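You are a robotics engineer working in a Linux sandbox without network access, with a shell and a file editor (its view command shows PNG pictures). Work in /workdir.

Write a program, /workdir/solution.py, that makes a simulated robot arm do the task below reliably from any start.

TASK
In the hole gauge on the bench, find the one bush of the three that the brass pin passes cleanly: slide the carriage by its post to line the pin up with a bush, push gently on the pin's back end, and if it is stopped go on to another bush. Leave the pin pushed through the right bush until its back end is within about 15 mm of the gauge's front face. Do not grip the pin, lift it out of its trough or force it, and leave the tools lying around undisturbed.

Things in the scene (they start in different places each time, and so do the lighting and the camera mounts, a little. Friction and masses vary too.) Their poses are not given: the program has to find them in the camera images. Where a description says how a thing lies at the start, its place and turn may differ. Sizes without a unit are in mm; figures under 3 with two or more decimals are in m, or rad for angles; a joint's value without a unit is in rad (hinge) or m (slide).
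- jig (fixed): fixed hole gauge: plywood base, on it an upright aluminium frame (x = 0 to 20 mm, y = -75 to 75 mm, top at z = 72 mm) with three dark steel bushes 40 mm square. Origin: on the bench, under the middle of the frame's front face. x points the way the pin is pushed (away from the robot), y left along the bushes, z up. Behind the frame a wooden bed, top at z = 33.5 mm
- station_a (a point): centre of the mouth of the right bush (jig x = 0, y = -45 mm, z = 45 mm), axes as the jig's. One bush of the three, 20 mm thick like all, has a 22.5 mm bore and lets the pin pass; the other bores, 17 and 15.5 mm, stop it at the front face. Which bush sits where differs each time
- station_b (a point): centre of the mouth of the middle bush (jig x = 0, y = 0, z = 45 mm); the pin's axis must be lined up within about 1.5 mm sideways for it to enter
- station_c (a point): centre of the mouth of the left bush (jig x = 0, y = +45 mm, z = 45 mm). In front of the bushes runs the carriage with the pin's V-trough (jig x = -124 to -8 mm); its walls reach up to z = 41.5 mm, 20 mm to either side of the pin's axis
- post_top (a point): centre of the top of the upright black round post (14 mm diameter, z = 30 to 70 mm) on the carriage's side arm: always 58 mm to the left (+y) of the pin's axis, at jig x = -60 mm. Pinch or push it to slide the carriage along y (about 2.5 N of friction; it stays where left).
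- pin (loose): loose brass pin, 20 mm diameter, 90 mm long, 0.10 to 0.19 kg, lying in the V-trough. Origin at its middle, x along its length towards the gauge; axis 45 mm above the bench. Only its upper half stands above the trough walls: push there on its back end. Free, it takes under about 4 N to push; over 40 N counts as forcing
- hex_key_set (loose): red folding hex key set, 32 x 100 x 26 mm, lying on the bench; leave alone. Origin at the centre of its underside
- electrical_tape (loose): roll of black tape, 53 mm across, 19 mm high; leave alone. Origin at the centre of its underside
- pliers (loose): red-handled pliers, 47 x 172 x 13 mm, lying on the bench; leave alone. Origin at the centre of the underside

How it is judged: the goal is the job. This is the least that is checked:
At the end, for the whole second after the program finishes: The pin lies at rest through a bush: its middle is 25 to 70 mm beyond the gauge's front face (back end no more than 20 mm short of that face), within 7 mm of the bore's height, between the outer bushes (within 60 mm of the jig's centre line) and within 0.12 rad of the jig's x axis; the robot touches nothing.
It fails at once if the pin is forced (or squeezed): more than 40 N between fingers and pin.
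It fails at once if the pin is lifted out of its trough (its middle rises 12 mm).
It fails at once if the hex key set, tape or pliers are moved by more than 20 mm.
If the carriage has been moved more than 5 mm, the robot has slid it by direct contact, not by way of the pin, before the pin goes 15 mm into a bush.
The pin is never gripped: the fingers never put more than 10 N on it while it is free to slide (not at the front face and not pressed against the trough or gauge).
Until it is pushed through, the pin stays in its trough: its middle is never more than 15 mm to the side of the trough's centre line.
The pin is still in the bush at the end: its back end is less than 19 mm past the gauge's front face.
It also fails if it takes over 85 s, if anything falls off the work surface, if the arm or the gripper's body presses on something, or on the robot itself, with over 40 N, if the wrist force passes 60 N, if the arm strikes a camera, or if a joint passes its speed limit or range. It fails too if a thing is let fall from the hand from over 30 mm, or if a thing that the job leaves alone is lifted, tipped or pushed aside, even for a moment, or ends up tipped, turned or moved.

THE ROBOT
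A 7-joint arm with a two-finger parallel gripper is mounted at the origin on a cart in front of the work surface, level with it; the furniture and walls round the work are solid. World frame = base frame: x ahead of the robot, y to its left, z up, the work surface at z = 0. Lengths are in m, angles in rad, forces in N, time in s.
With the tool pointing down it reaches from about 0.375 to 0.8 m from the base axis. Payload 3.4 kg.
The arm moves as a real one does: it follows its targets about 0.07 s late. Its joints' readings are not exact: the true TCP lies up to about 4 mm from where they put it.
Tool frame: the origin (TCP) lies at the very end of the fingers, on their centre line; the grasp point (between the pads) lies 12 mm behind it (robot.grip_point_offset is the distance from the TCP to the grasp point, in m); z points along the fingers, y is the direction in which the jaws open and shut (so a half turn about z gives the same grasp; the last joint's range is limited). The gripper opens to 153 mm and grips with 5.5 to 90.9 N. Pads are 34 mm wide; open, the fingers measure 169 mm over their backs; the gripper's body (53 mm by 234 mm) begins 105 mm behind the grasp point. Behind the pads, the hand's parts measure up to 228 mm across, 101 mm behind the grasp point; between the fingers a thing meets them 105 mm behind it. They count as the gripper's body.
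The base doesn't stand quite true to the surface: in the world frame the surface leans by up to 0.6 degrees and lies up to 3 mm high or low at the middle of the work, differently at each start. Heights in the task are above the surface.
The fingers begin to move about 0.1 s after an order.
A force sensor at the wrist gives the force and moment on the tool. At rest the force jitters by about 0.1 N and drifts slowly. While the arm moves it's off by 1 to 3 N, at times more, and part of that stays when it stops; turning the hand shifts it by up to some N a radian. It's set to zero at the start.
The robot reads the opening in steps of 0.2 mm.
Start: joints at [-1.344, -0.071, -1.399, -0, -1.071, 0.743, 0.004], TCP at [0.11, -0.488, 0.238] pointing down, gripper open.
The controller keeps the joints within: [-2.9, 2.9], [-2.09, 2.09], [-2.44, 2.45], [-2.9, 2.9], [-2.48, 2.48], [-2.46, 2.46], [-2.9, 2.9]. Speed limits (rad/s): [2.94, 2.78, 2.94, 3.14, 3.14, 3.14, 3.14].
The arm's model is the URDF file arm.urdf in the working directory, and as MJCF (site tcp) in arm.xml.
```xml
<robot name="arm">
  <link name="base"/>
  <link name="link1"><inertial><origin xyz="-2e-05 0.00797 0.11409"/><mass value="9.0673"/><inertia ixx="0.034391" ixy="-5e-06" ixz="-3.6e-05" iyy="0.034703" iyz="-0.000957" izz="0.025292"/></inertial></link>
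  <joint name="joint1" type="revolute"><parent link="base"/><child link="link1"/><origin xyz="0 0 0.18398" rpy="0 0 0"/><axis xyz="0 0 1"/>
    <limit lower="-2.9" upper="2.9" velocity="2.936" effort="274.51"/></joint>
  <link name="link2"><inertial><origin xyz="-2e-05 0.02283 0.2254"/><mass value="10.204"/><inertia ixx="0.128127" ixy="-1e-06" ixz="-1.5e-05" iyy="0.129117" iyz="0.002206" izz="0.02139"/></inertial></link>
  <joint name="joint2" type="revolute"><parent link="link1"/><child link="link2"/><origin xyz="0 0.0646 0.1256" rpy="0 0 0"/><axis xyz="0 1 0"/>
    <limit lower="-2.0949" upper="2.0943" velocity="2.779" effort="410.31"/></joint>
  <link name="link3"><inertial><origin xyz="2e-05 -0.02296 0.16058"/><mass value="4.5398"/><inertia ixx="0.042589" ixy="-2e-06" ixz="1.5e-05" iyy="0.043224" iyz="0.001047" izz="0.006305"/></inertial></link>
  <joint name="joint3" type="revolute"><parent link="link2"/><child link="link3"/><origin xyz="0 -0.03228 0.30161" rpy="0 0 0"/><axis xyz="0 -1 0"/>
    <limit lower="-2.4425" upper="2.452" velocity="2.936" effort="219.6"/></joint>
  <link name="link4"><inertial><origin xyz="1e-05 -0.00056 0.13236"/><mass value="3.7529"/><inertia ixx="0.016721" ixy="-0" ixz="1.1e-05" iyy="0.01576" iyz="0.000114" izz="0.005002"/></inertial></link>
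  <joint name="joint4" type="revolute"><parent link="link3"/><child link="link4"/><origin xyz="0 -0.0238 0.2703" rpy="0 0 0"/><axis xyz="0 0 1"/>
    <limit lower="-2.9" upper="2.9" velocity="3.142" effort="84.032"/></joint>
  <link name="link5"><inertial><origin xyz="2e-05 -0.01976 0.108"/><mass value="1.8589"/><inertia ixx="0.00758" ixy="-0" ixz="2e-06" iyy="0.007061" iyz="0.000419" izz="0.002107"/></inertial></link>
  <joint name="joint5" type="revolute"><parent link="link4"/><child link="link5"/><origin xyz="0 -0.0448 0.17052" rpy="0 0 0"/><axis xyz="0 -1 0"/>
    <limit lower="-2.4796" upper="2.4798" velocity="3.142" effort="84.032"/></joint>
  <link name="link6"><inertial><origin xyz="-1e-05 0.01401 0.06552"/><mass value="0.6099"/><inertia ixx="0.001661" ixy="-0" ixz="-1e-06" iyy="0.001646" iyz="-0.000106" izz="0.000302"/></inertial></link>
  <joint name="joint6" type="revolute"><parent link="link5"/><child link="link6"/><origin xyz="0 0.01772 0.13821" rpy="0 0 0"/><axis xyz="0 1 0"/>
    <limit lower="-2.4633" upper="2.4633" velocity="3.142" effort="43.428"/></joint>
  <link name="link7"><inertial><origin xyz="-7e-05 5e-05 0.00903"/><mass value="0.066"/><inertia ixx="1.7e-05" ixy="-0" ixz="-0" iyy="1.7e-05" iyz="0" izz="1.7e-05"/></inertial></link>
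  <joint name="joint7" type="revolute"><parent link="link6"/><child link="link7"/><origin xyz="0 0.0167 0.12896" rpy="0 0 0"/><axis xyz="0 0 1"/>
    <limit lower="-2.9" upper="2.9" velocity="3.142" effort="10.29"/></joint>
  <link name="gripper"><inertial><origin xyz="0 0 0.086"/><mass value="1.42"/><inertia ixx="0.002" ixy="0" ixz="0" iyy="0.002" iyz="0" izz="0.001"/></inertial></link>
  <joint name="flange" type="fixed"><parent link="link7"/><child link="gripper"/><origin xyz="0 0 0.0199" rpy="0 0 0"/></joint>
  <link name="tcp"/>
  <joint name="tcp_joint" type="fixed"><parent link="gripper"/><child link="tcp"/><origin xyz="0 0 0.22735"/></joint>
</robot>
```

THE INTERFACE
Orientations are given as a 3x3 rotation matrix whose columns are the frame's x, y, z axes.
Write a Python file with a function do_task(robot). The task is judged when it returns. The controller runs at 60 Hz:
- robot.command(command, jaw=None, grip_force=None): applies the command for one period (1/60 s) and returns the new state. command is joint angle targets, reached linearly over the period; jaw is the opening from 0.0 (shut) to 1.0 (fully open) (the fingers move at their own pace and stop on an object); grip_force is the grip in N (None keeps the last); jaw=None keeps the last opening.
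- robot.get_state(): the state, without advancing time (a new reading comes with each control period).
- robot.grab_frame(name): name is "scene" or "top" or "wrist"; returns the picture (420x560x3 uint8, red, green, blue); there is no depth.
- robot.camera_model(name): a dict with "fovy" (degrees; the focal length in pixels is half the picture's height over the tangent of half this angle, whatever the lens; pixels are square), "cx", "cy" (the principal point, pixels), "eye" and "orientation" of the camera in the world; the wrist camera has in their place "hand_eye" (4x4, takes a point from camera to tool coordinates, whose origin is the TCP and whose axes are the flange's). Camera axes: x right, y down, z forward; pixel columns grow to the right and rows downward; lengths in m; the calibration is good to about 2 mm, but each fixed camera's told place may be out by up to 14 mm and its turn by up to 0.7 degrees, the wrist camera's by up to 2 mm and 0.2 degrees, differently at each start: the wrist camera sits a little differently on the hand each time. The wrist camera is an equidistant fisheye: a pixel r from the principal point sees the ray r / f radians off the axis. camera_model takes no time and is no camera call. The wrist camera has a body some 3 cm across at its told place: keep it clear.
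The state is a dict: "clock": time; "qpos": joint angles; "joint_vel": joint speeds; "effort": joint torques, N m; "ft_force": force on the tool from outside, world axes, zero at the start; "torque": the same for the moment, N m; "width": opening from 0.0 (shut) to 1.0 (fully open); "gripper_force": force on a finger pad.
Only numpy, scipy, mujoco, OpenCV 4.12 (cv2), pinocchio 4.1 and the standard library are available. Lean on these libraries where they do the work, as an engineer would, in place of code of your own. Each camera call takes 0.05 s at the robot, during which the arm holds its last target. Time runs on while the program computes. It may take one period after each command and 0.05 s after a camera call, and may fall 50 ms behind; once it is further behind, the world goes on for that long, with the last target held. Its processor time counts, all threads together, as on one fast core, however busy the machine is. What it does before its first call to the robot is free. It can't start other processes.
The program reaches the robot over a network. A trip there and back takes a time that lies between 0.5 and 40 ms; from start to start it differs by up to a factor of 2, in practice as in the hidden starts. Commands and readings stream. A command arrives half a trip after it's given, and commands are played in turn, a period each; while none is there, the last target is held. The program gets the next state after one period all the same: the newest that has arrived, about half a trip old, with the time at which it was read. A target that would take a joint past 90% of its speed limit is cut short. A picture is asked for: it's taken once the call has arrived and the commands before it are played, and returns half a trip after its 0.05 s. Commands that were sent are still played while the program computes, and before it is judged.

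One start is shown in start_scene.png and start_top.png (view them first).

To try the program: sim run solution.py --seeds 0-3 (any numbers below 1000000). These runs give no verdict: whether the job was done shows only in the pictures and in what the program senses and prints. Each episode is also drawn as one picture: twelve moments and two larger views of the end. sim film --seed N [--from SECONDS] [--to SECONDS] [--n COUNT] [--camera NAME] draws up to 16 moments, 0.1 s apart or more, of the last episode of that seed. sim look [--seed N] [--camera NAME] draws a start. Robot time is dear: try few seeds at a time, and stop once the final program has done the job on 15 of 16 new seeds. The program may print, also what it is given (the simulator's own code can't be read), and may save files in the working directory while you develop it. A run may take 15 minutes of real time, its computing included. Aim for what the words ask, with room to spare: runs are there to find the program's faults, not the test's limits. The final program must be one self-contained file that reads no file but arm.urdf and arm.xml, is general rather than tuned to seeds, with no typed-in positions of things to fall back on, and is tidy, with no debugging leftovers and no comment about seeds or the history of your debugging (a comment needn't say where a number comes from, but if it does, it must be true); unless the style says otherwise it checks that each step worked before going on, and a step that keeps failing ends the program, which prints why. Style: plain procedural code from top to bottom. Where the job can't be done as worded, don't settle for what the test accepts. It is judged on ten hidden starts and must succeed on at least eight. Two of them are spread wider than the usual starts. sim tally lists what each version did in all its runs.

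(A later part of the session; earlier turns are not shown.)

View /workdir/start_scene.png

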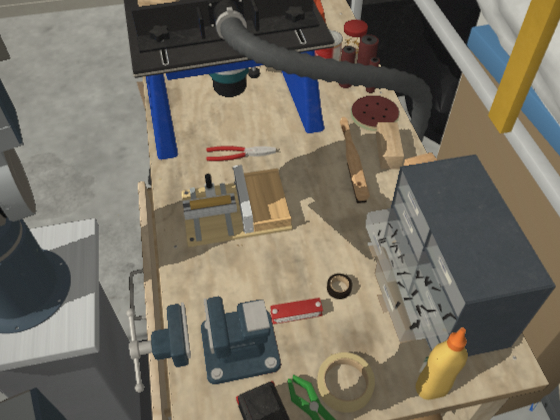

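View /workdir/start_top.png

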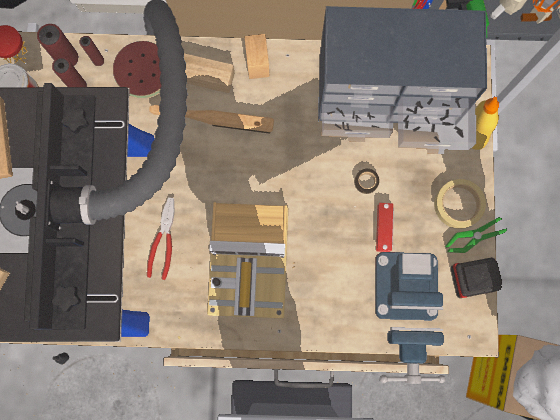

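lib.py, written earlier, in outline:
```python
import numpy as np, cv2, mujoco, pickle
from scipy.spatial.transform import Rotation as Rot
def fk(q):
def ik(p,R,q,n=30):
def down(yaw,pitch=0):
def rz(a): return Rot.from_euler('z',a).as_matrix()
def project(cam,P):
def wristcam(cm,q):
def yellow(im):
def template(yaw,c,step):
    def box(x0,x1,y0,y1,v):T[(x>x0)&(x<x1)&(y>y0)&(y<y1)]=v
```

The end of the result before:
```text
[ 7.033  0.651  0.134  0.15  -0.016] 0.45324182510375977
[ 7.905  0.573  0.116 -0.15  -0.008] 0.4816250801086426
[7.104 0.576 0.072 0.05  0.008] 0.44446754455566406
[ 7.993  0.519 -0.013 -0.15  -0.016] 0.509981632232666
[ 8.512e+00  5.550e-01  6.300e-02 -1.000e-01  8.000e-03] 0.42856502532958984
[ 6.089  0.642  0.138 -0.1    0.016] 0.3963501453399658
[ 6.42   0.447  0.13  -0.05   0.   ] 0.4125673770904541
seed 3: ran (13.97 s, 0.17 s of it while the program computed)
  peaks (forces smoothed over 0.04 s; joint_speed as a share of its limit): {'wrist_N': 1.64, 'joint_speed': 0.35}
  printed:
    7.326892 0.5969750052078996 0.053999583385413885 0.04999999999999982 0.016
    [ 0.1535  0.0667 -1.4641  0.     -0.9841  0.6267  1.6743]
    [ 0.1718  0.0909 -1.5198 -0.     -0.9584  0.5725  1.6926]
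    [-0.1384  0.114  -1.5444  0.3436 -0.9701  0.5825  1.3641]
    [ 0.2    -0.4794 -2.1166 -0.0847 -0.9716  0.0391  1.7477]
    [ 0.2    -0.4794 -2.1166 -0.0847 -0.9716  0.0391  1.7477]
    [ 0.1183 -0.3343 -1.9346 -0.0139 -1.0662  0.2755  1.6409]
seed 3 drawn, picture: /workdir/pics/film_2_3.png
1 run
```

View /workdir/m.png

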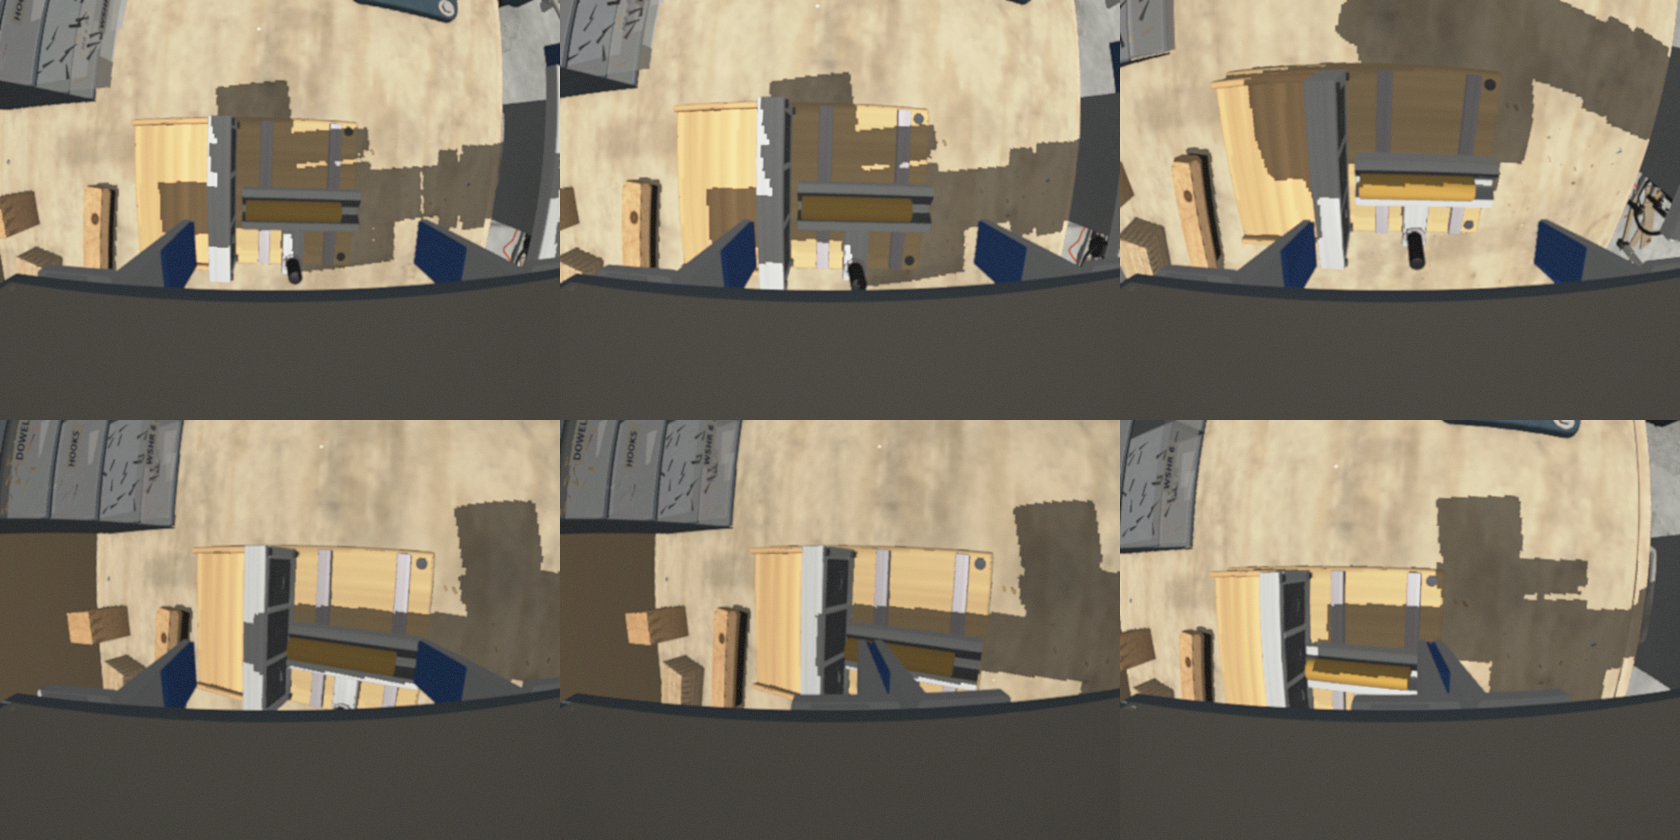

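```bash
cd /workdir; python3 -c "
from lib import *
o,yaw,c,out=pickle.load(open('d/p1.pkl','rb'))
def z(im,x,y):return cv2.resize(im[y:y+210,x:x+210],None,fx=4,fy=4,interpolation=cv2.INTER_CUBIC)
g=lambda im:(255*(im/255.)**.6).astype(np.uint8)[...,::-1]
Y=lambda im:cv2.cvtColor(np.clip(yellow(im)*300+40,0,255).astype(np.uint8),cv2.COLOR_GRAY2BGR)
cv2.imwrite('m.png',np.vstack([np.hstack([z(g(out[1][1]),180,85),z(Y(out[1][1]),180,85)]),np.hstack([z(g(out[3][1]),230,100),z(g(out[2][1]),180,65)])]))
"
```

View /workdir/m.png

View /workdir/pics/film_2_3.png

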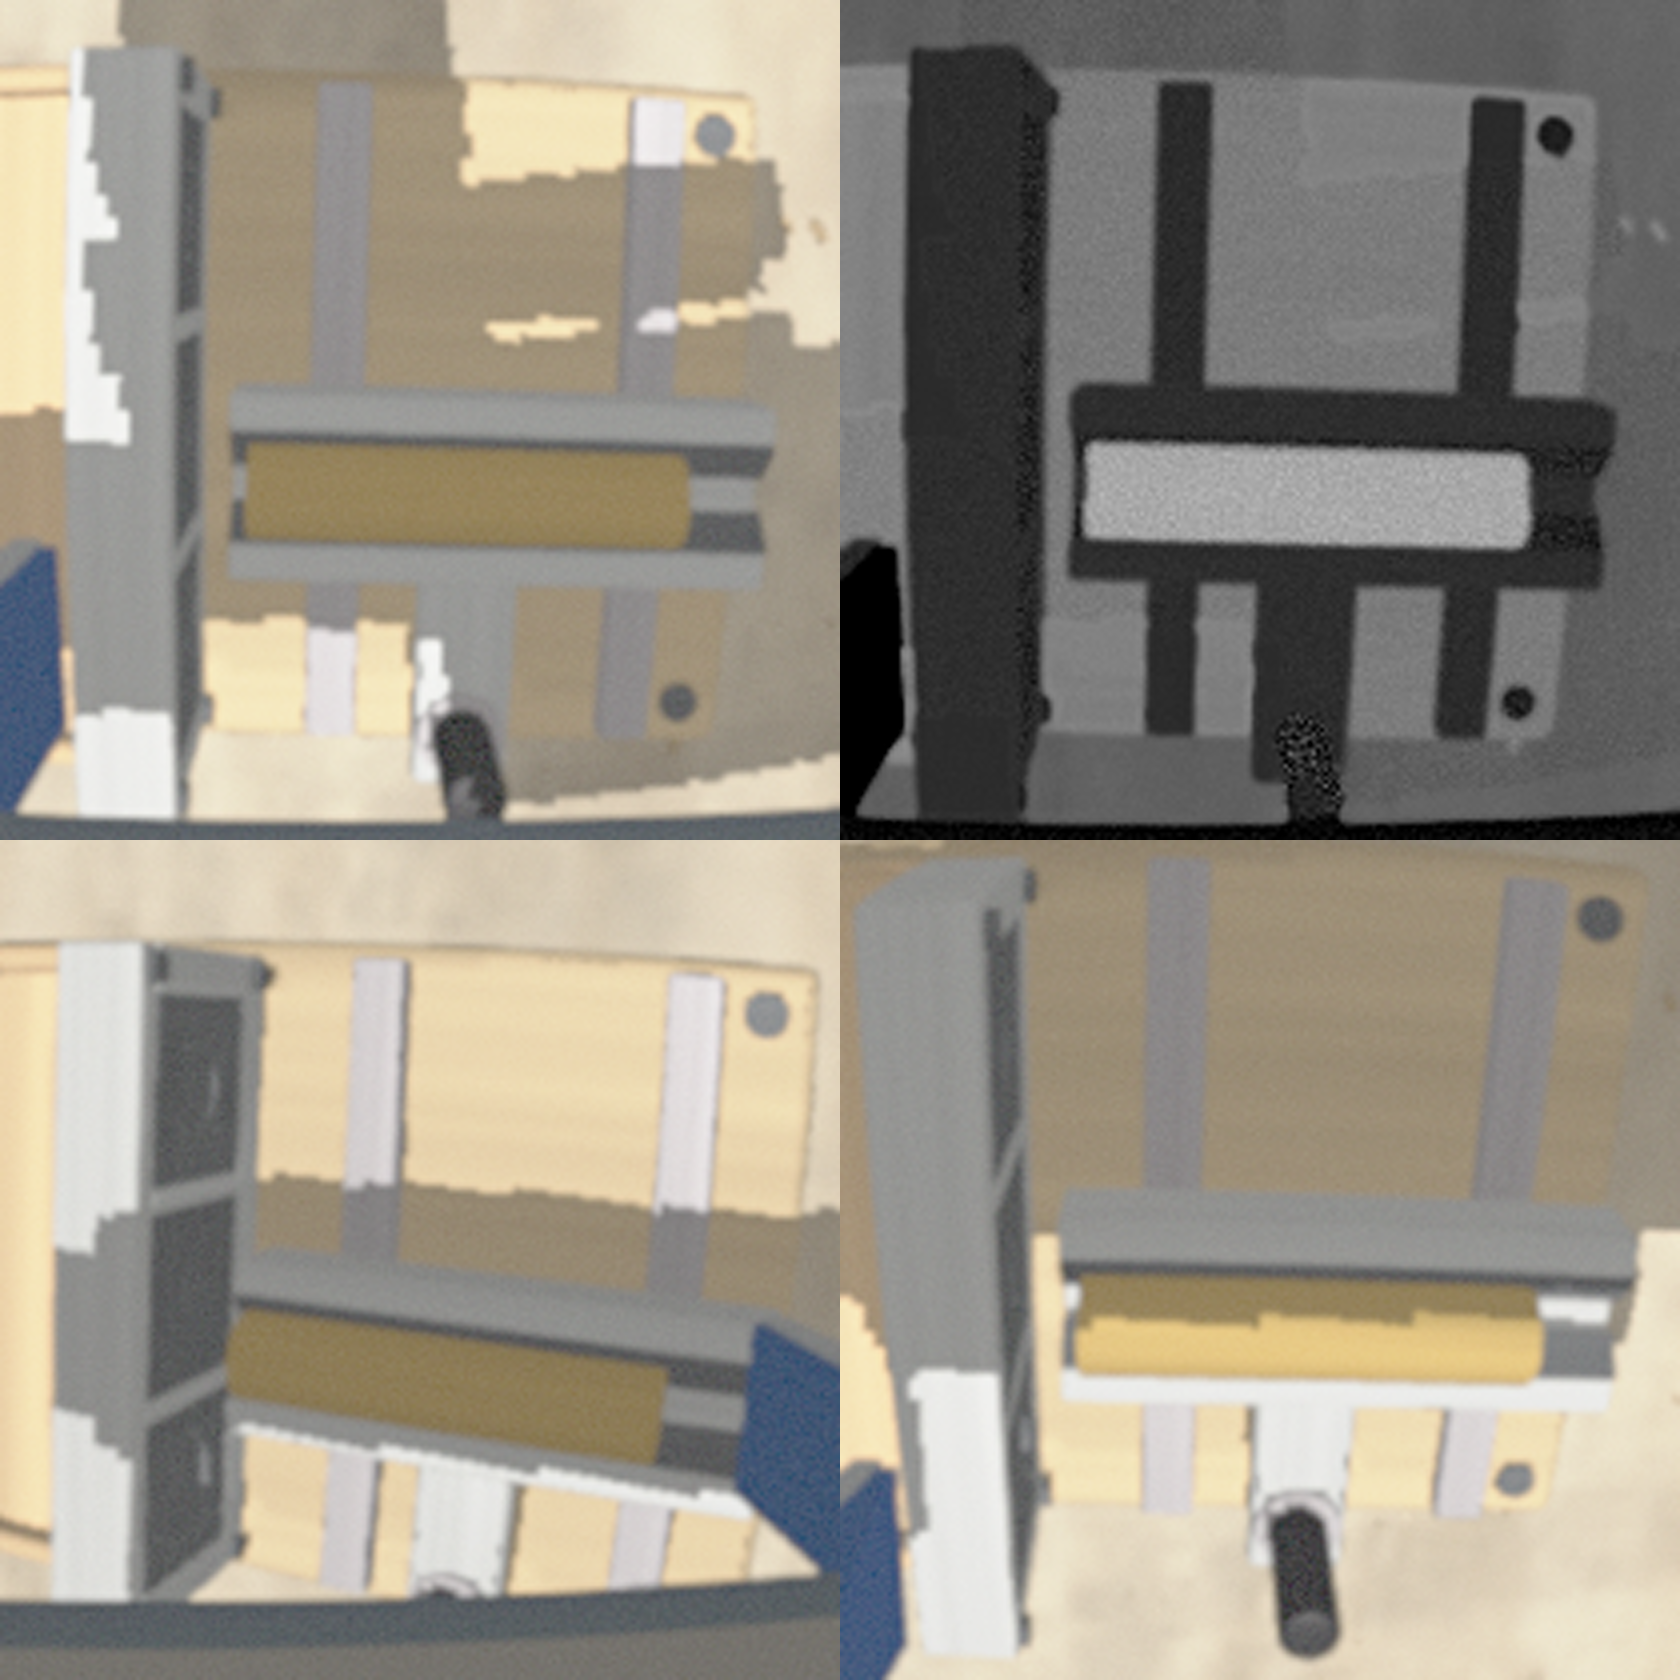

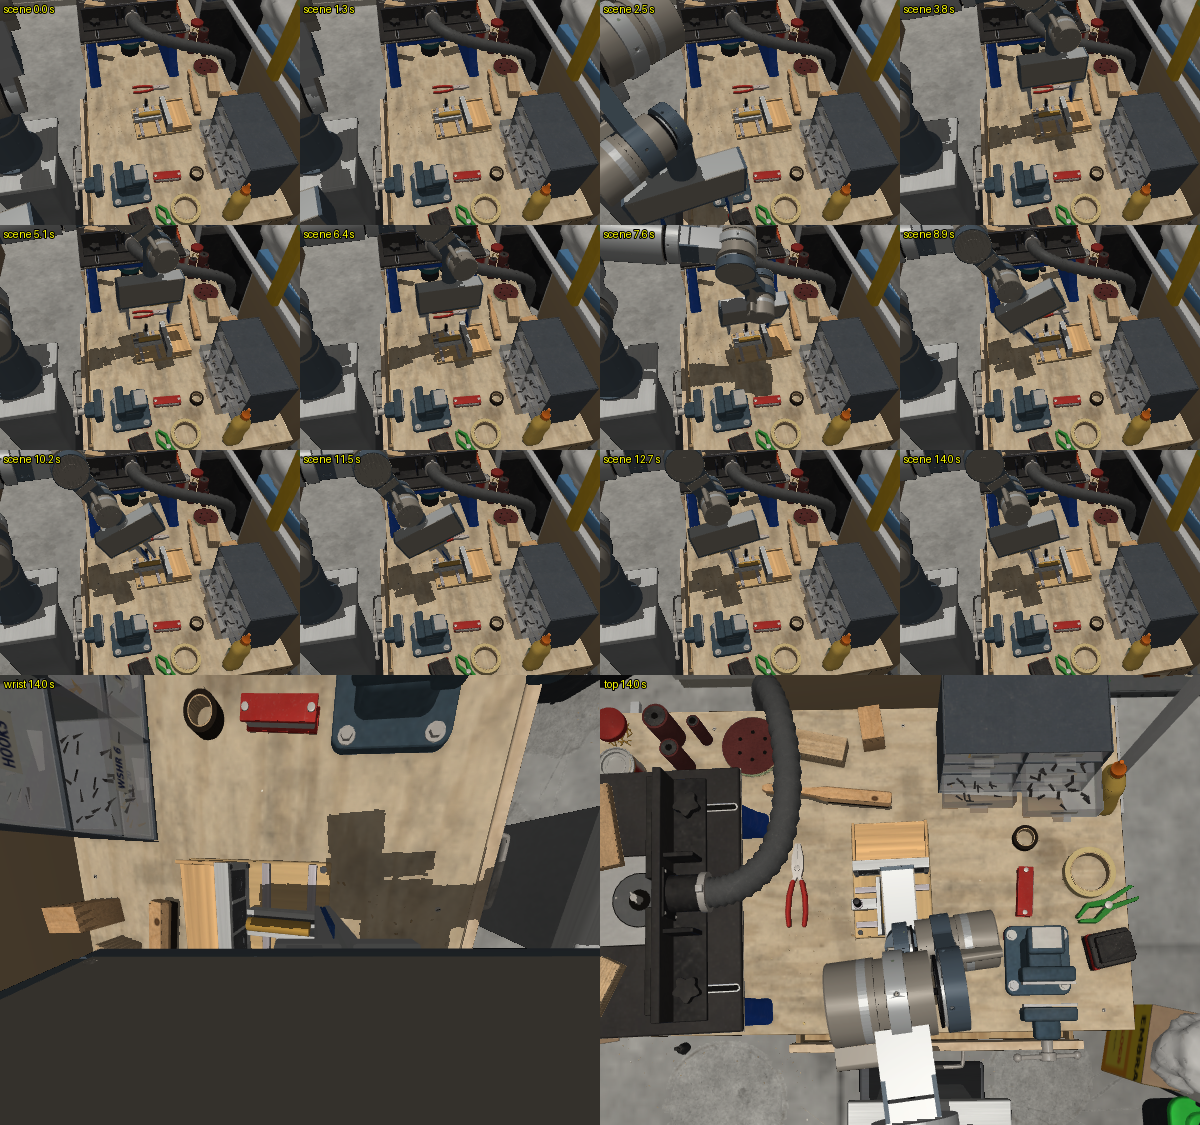

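```bash
cd /workdir; for s in $(seq 7 26); do sim look --seed $s --camera top; done | tail -1; python3 -c "
from lib import *
import glob
np.set_printoptions(precision=3,suppress=True)
d=pickle.load(open('d/p0.pkl','rb'));c=d['top'][0]
def ray(c,u,v):
    f=210/np.tan(np.radians(c['fovy'])/2);a=np.array([(u-c['cx'])/f,(v-c['cy'])/f])
    if 'hand_eye' in c:
        r=np.linalg.norm(a);return c['hand_eye'][:3,:3]@np.r_[a/r*np.sin(r),np.cos(r)]
    return c['orientation']@np.r_[a,1]
def tri(a,b):
    r1=ray(d['scene'][0],*a);r2=ray(c,*b);t=np.linalg.lstsq(np.c_[r1,-r2],c['eye']-d['scene'][0]['eye'],rcond=None)[0];return d['scene'][0]['eye']+r1*t[0],c['eye']+r2*t[1]
print('cab',tri((400,171),(314,68)),'drawer',tri((366,217),(316,121)),'router',tri((129,78),(124,335)))
w=d['wrist'][0]
for uv in [(187,222),(160,232),(140,253),(117,272),(163,245),(193,225),(415,225),(440,222),(470,238),(520,265)]:
    r=ray(w,*uv);e=w['hand_eye'][:3,3];print(uv,e+r*(-.017-e[0])/r[0])
fs=sorted(glob.glob('pics/look_*'),key=lambda s:int(s[10:-4]))[7:];I=[]
for s,f in enumerate(fs):
    im=cv2.imread(f);r=coarse(im[...,::-1],c,(.35,-.15),(.8,.25),np.arange(-.5,.51,.05));print(s+7,np.round(r,3))
    P=np.array([[0,-.075,.072],[0,.075,.072],[-.06,r[4]+.058,.07]])@rz(r[3]).T+[r[1],r[2],0]
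    for p in project(c,P):cv2.circle(im,tuple(p.astype(int).tolist()),3,(255,0,0),-1)
    I.append(im[50:350,110:450])
cv2.imwrite('m.png',np.vstack([np.hstack(I[i:i+5]) for i in range(0,20,5)]))
cv2.imwrite('m2.png',cv2.resize(d['wrist'][1][190:310,:,::-1],None,fx=3,fy=3))
"
```

View /workdir/m.png

View /workdir/m2.png

```text
picture: /workdir/pics/look_27.png
cab (array([ 0.792, -0.009,  0.196]), array([ 0.771, -0.007,  0.188])) drawer (array([ 0.734, -0.017,  0.078]), array([ 0.705, -0.014,  0.07 ])) router (array([0.302, 0.319, 0.256]), array([0.299, 0.318, 0.256]))
(187, 222) [-0.017  0.08  -0.006]
(160, 232) [-0.017  0.091 -0.031]
(140, 253) [-0.017  0.088 -0.068]
(117, 272) [-0.017  0.089 -0.092]
(163, 245) [-0.017  0.08  -0.055]
(193, 225) [-0.017  0.074 -0.014]
(415, 225) [-0.017 -0.068 -0.015]
(440, 222) [-0.017 -0.092 -0.008]
(470, 238) [-0.017 -0.091 -0.047]
(520, 265) [-0.017 -0.092 -0.094]
7 [ 8.112  0.66   0.126 -0.1    0.024]
8 [8.683 0.579 0.063 0.2   0.008]
9 [ 7.825  0.603  0.082  0.1   -0.008]
10 [ 6.677  0.567  0.036 -0.1    0.024]
11 [ 7.636  0.477  0.049 -0.2    0.   ]
12 [ 7.513  0.498  0.035 -0.15  -0.016]
13 [ 6.586  0.576  0.026 -0.    -0.032]
14 [7.996 0.477 0.02  0.15  0.032]
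15 [ 6.754  0.528  0.106 -0.2    0.032]
16 [ 8.164  0.63   0.081 -0.1   -0.008]
17 [ 6.559  0.543  0.043 -0.05  -0.024]
18 [ 7.625  0.564  0.008 -0.15   0.024]
19 [ 6.523  0.621  0.104 -0.15   0.008]
20 [ 6.925  0.477  0.137 -0.    -0.008]
21 [ 6.532  0.489  0.076 -0.2    0.024]
22 [7.533 0.579 0.144 0.05  0.016]
23 [ 7.232  0.456  0.152  0.15  -0.008]
24 [ 8.135  0.486  0.11  -0.    -0.008]
25 [ 5.64   0.573  0.09  -0.1   -0.024]
26 [ 7.09   0.501 -0.014  0.1    0.024]
```

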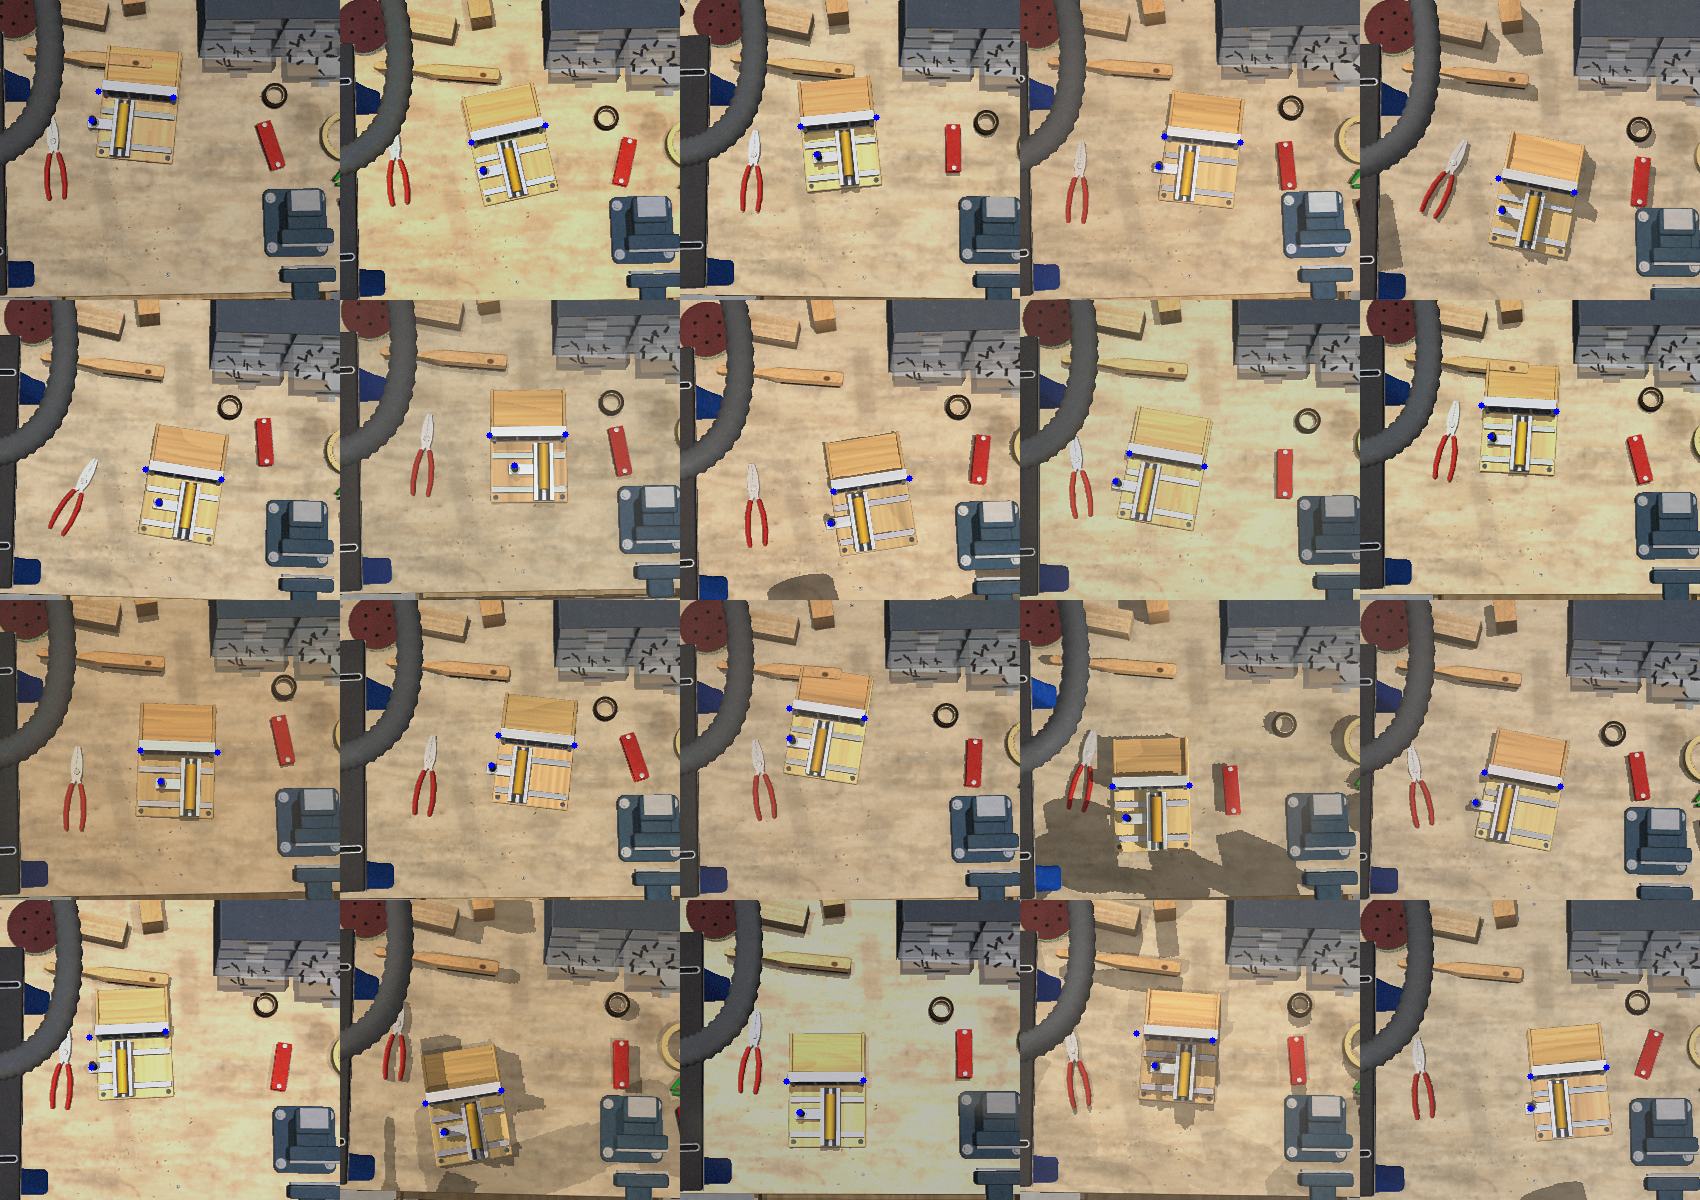

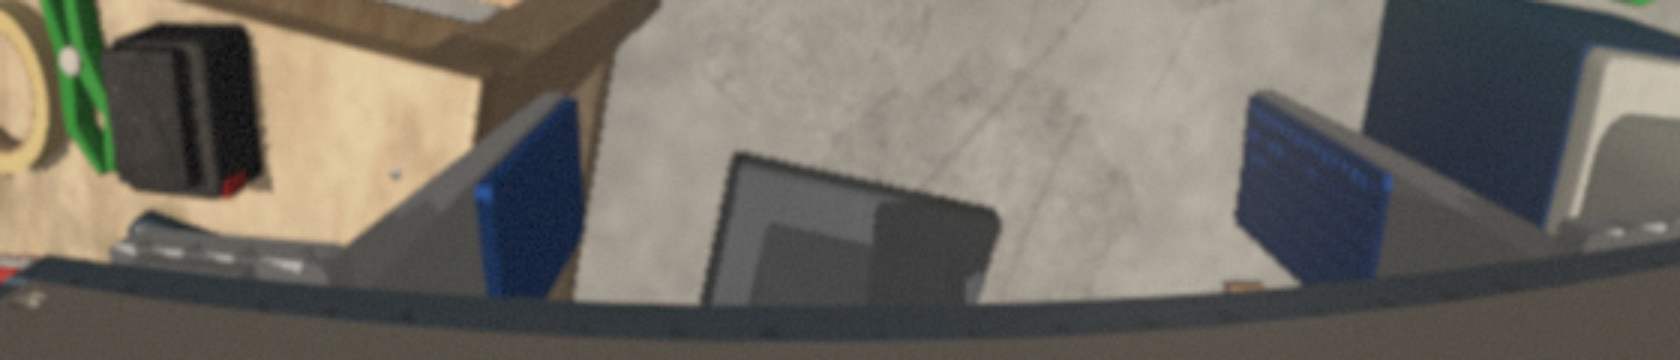

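```bash
cd /workdir; cat > bund.py <<'E'
from lib import *
from scipy.optimize import least_squares
from scipy.ndimage import map_coordinates
np.set_printoptions(precision=4,suppress=True,linewidth=150)
G0=dict(r1=-.030,r2=-.100,rw=.006,rz=.018,rl=.074,bz=.012,sx=-.116,sy=.066,sr=.0045,sz=.013,cw=.02,pr=.01,cx0=-.124,cx1=-.008)
def model(g,eye,c,px):
    P=[];N=[];L=[]
    def seg(a,b,n,k,l):
        P.append(np.linspace(a,b,k));N.append(np.tile(n,(k,1)));L.extend([l]*k)
    seg((.02,-.068,.072),(.02,.068,.072),(1,0,0),24,'back')
    seg((0,-.06,g['bz']),(0,.06,g['bz']),(-1,0,0),16,'foot')
    for s in(-1,1):
        if s*eye[1]<.075: seg((.003,s*.075,.072),(.017,s*.075,.072),(0,s,0),8,'end%d'%s)
        for r in (g['r1'],g['r2']):
            x=r+s*g['rw'];z=g['rz'] if s*(eye[0]-x)<0 else g['bz'];seg((x,-.068,z),(x,.068,z),(s,0,0),20,'rail')
            z=g['rz'] if s*eye[1]<g['rl'] else g['bz'];seg((r-.003,s*g['rl'],z),(r+.003,s*g['rl'],z),(0,s,0),4,'railend%d'%s)
        a=np.arange(12)*np.pi/6;n=np.c_[np.cos(a),np.sin(a),0*a];P.append(n*g['sr']+[g['sx'],s*g['sy'],g['sz']]);N.append(n);L.extend(['screw%d'%s]*12)
        if s*(eye[1]-c)<.02: seg((-.12,c+s*g['cw'],.0415),(-.012,c+s*g['cw'],.0415),(0,s,0),20,'wall%d'%s)
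        v=np.array([eye[1]-c,eye[2]-.045]);d=np.linalg.norm(v);a=np.arctan2(v[0],v[1])+s*np.arccos(.01/d);n=np.array([0,np.sin(a),np.cos(a)])
        b=np.array([px,c,.045])+g['pr']*n;seg(b+[.006,0,0],b+[.08,0,0],-n,20,'pin%d'%s)
    a=np.linspace(-.7,.7,8);P.append(np.c_[px+0*a,c+.01*np.sin(a),.045+.01*np.cos(a)]);N.append(np.tile((1,0,0),(8,1)));L.extend(['tail']*8)
    return np.vstack(P),np.vstack(N),np.array(L)
def pose(v): return rz(v[3])@Rot.from_rotvec([v[4],v[5],0]).as_matrix()
def pts(g,cam,v,eye=None):
    R=pose(v);P,N,L=model(g,(cam['eye']-v[:3])@R if eye is None else eye,v[6],v[7]);return project(cam,P@R.T+v[:3]),project(cam,(P+N*1e-3)@R.T+v[:3]),L
def find(im,g,cam,v,w):
    f=im.astype(np.float32);C=(f[...,0]+f[...,1])/2-f[...,2];Y=yellow(im)
    a,b,L=pts(g,cam,v);t=np.zeros_like(a);n=b-a
    for l in set(L):
        pass
    tt=np.gradient(a,axis=0);n/=np.linalg.norm(n,axis=1)[:,None]
    s=np.arange(-w-3,w+3.01,.25);uv=a[:,None]+s[None,:,None]*n[:,None]
    y=map_coordinates(Y,[uv[...,1],uv[...,0]],order=1);ch=map_coordinates(C,[uv[...,1],uv[...,0]],order=1)
    dy=y[:,16:]-y[:,:-16];k=dy[:,4:-4].argmax(1)+12;i=np.arange(len(a))
    win=ch[i[:,None],k[:,None]+np.arange(-12,13)];lo=win[:,:3].mean(1);hi=win[:,-3:].mean(1)
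    off=s[k]+3.125-.25*((win-lo[:,None])/(hi-lo+1e-6)[:,None]).sum(1)
    ok=(y[i,k+10]-y[i,k-10]>.1)&(hi-lo>8)&(abs(off-s[k])<1.5)&(y[i,k-10]>-.15)&(a[:,1]<283)
    return a+off[:,None]*n,n,ok,L
if __name__=='__main__':
    o,yaw,c,out=pickle.load(open('d/p1.pkl','rb'));out=[out[i] for i in(0,1,2)]
    V=[]
    for cam,im in out:
        r=coarse(im,cam,o[:2]-.03,o[:2]+.03,yaw+np.arange(-.08,.081,.02),.002);print(r);V.append([r[1],r[2],0,r[3],0,0,r[4],-.103])
    V=np.array(V);g=dict(G0);K=list(g)[:-2]
    for w in (12,8,5,3,2,2):
        F=[find(im,g,cam,v,w) for (cam,im),v in zip(out,V)];E=[(cam['eye']-v[:3])@pose(v) for (cam,im),v in zip(out,V)]
        def res(x,raw=False):
            gg=dict(zip(K,x[:len(K)]));W=x[len(K):].reshape(-1,8);r=[]
            for (cam,im),v,(e,n,ok,L),ey in zip(out,W,F,E): r.append((((pts(gg,cam,v,ey)[0]-e)*n).sum(1))[ok])
            if raw:return r
            return np.concatenate(r+[(x[:len(K)]-[G0[k] for k in K])*50,((W-W.mean(0))*[1e3,1e3,1e3,300,300,300,1e4,1e4]).ravel(),W[:,4:6].ravel()*50])
        x=least_squares(res,np.r_[[g[k] for k in K],V.ravel()],loss='cauchy',f_scale=w/6,x_scale=1e-3).x
        g.update(zip(K,x));V=x[len(K):].reshape(-1,8)
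    print({k:round(float(v)*1e3,2) for k,v in g.items()});print(V)
    I=[]
    for (cam,im),v,(e,n,ok,L),r in zip(out,V,F,res(x,True)):
        print({str(l):(int((L[ok]==l).sum()),round(float(np.median(r[L[ok]==l])),2)) for l in sorted(set(L[ok]))},np.median(abs(r)))
        z=cv2.resize(im[60:300,180:400,::-1],None,fx=3,fy=3,interpolation=cv2.INTER_CUBIC)
        for p,k in zip(pts(g,cam,v)[0],ok):cv2.circle(z,tuple(np.round((p-[180,60])*3+1).astype(int).tolist()),1,(0,255,0) if k else (0,0,255),-1)
        I.append(z)
    cv2.imwrite('m.png',np.hstack(I))
E
python3 bund.py
```

View /workdir/m.png

```text
(np.float32(7.4676175), np.float64(0.598974005216233), np.float64(0.0357995867187307), np.float64(-0.010000000000000175), np.float64(0.039999999999999994))
(np.float32(7.468392), np.float64(0.6009660058828794), np.float64(0.038599493389463946), np.float64(0.029999999999999832), np.float64(0.039999999999999994))
(np.float32(7.789166), np.float64(0.598974005216233), np.float64(0.05779958671873072), np.float64(-0.010000000000000175), np.float64(0.016))
Traceback (most recent call last):
  File "/workdir/bund.py", line 52, in <module>
    x=least_squares(res,np.r_[[g[k] for k in K],V.ravel()],loss='cauchy',f_scale=w/6,x_scale=1e-3).x
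      ~~~~~~~~~~~~~^^^^^^^^^^^^^^^^^^^^^^^^^^^^^^^^^^^^^^^^^^^^^^^^^^^^^^^^^^^^^^^^^^^^^^^^^^^^^^^
  File "/workdir/bund.py", line 49, in res
    for (cam,im),v,(e,n,ok,L),ey in zip(out,W,F,E): r.append((((pts(gg,cam,v,ey)[0]-e)*n).sum(1))[ok])
                                                                ~~~~~~~~~~~~~~~~~~~^~
ValueError: operands could not be broadcast together with shapes (256,2) (236,2)
```

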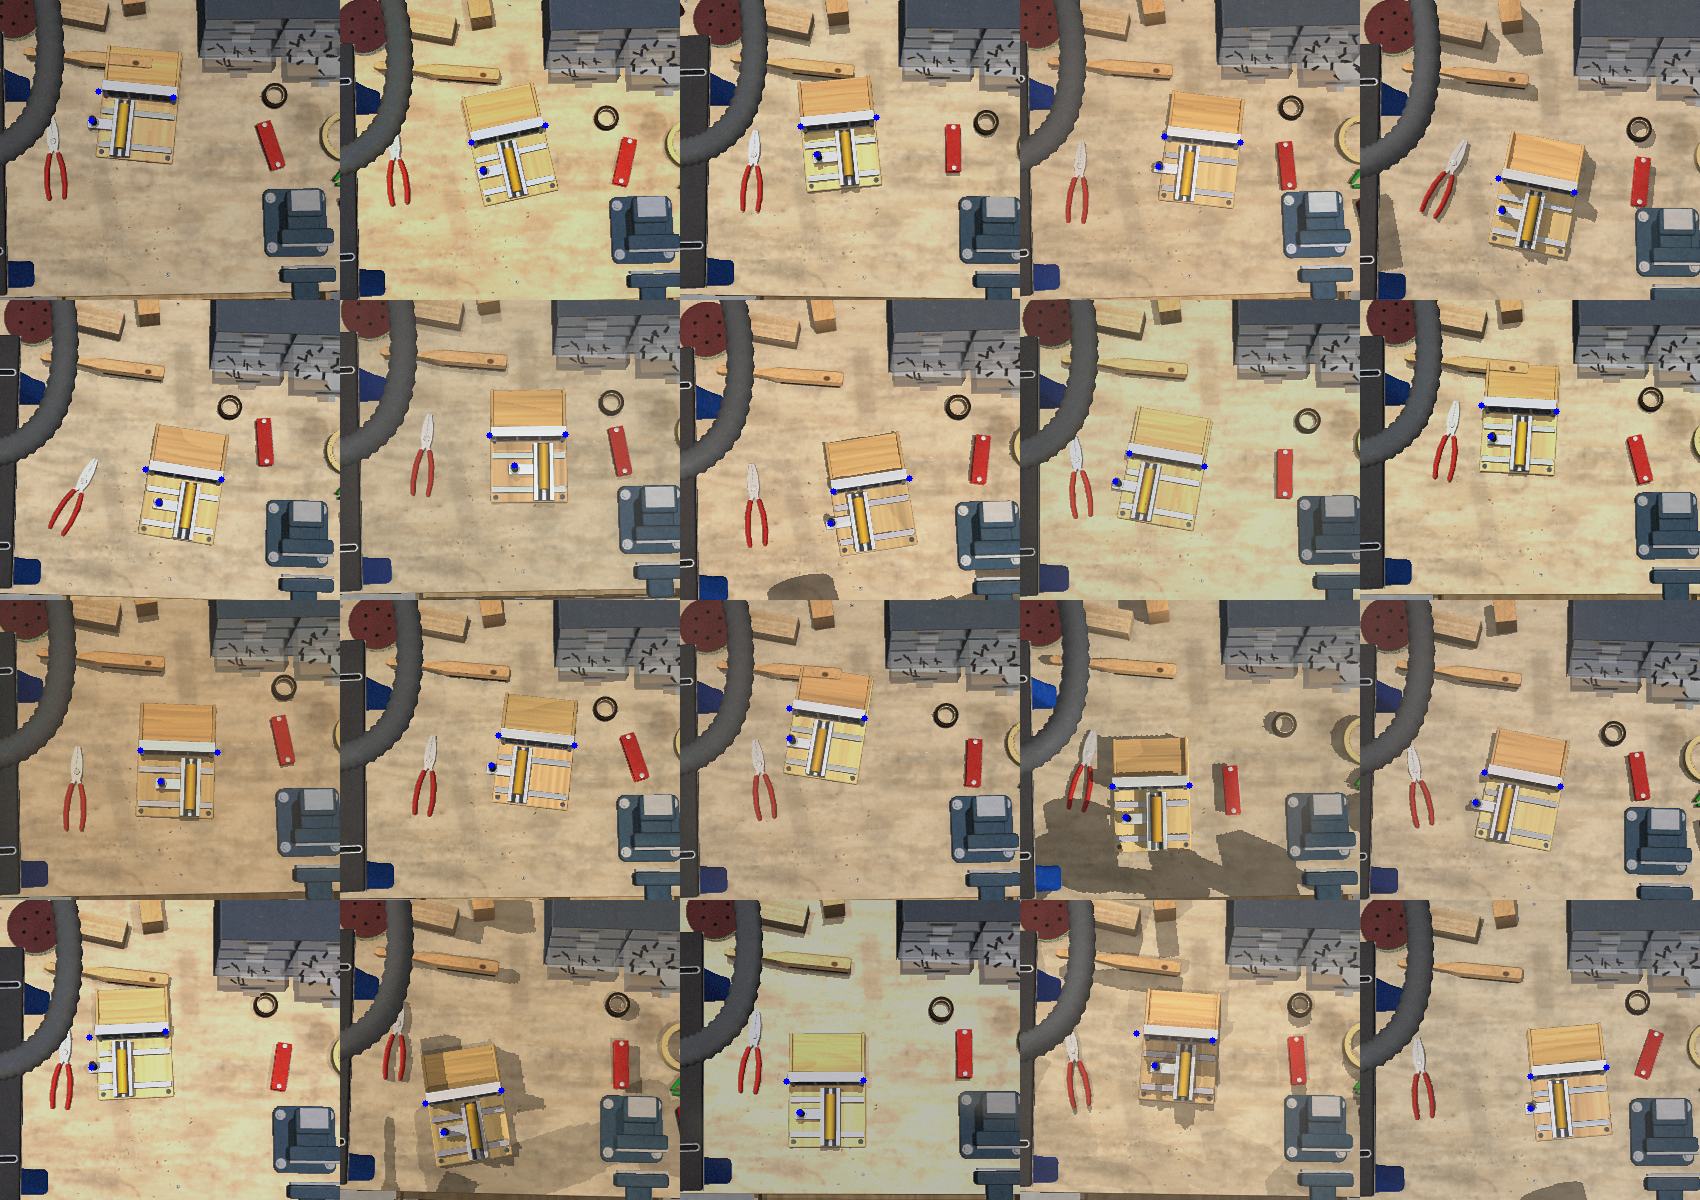

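```bash
cd /workdir; cat >> lib.py <<'E'
def template(eye,yaw,c,step):
    n=round(.16/step);T=np.zeros((2*n+1,2*n+1),np.float32)
    for x0,x1,y0,y1,z,v in [(-.125,.05,-.095,.095,.012,.3),(-.01,.04,-.09,.09,.072,.3),(-.036,-.024,-.074,.074,.018,-1),(-.106,-.094,-.074,.074,.018,-1),
        (-.07,-.05,c,c+.068,.03,-1),(-.124,-.008,c-.02,c+.02,.0415,-1),(-.1,-.012,c-.01,c+.01,.045,1.5),(0,.02,-.075,.075,.045,-1),(0,.02,-.075,.075,.072,-1)]:
        P=np.array([[x0,y0,z],[x1,y0,z],[x1,y1,z],[x0,y1,z]])@rz(yaw).T
        P=eye+(P-eye)*(eye[2]-.045)/(eye[2]-z)
        cv2.fillConvexPoly(T,np.round((P[:,1::-1]/step+n)*16).astype(np.int32),v,shift=4)
    m=T!=0;T[m]-=T[m].mean()
    return T/np.linalg.norm(T)
def coarse(im,cam,lo,hi,yaws,step=.003):
    n=round(.16/step);gx=np.arange(lo[0]-.16,hi[0]+.16,step);gy=np.arange(lo[1]-.16,hi[1]+.16,step)
    X,Y=np.meshgrid(gx,gy,indexing='ij');uv=project(cam,np.dstack([X,Y,0*X+.045])).astype(np.float32)
    y=np.clip(yellow(im),0,.7)
    if 'hand_eye' in cam:y[280:]=np.median(y[:280])
    F=cv2.remap(y,uv,None,cv2.INTER_LINEAR,borderMode=cv2.BORDER_REPLICATE)
    res=[];eye=cam['eye']-np.r_[(np.array(lo)+hi)/2,0]
    for yaw in yaws:
        for c in np.arange(-.048,.049,2*step):
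            r=cv2.matchTemplate(F,template(eye,yaw,c,step),cv2.TM_CCORR);i,j=np.unravel_index(r.argmax(),r.shape)
            res.append((r[i,j],gx[i+n],gy[j+n],yaw,c))
    return np.array(max(res))
E
sed -i 's/if s\*(eye\[1\]-c)<.02: seg/if s*(eye[1]-.016)<.02: seg/' bund.py; python3 bund.py
```

View /workdir/m.png

```text
[9.3414 0.597  0.066  0.01   0.012 ]
[8.9736 0.597  0.066  0.01   0.012 ]
[9.5632 0.599  0.066  0.03   0.012 ]
{'r1': -30.14, 'r2': -100.23, 'rw': 5.99, 'rz': 19.79, 'rl': 75.02, 'bz': 13.76, 'sx': -115.43, 'sy': 68.23, 'sr': 4.68, 'sz': 13.09, 'cw': 19.9, 'pr': 9.74, 'cx0': -124.0, 'cx1': -8.0}
[[ 0.5994  0.068   0.0002  0.0219  0.007  -0.0165  0.0117 -0.1025]
 [ 0.5992  0.0679  0.0002  0.0221  0.0073 -0.0166  0.0117 -0.1025]
 [ 0.5998  0.0672  0.0005  0.0218  0.0068 -0.0161  0.0117 -0.1025]]
{'back': (24, 0.01), 'end-1': (8, -0.07), 'end1': (8, -0.04), 'foot': (16, 0.18), 'pin-1': (20, -0.05), 'pin1': (20, -0.04), 'rail': (56, -0.03), 'railend-1': (8, 0.16), 'railend1': (8, -0.07), 'screw-1': (12, 0.11), 'screw1': (12, 0.12), 'tail': (8, -0.04), 'wall1': (12, -0.03)} 0.11707984915412645
{'back': (22, 0.04), 'end-1': (8, -0.05), 'foot': (16, -0.01), 'pin-1': (20, 0.05), 'pin1': (20, -0.02), 'rail': (55, 0.02), 'railend-1': (8, 0.16), 'railend1': (8, 0.03), 'screw-1': (12, 0.08), 'screw1': (12, -0.08), 'tail': (8, 0.03), 'wall1': (12, -0.06)} 0.08205036627300953
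{'back': (22, 0.06), 'end1': (8, 0.04), 'foot': (16, 0.07), 'pin-1': (20, -0.02), 'pin1': (20, 0.05), 'rail': (51, 0.0), 'railend-1': (8, -0.26), 'railend1': (8, -0.03), 'screw-1': (12, -0.16), 'screw1': (12, -0.02), 'tail': (8, 0.08), 'wall1': (13, 0.06)} 0.10927107828802332
```

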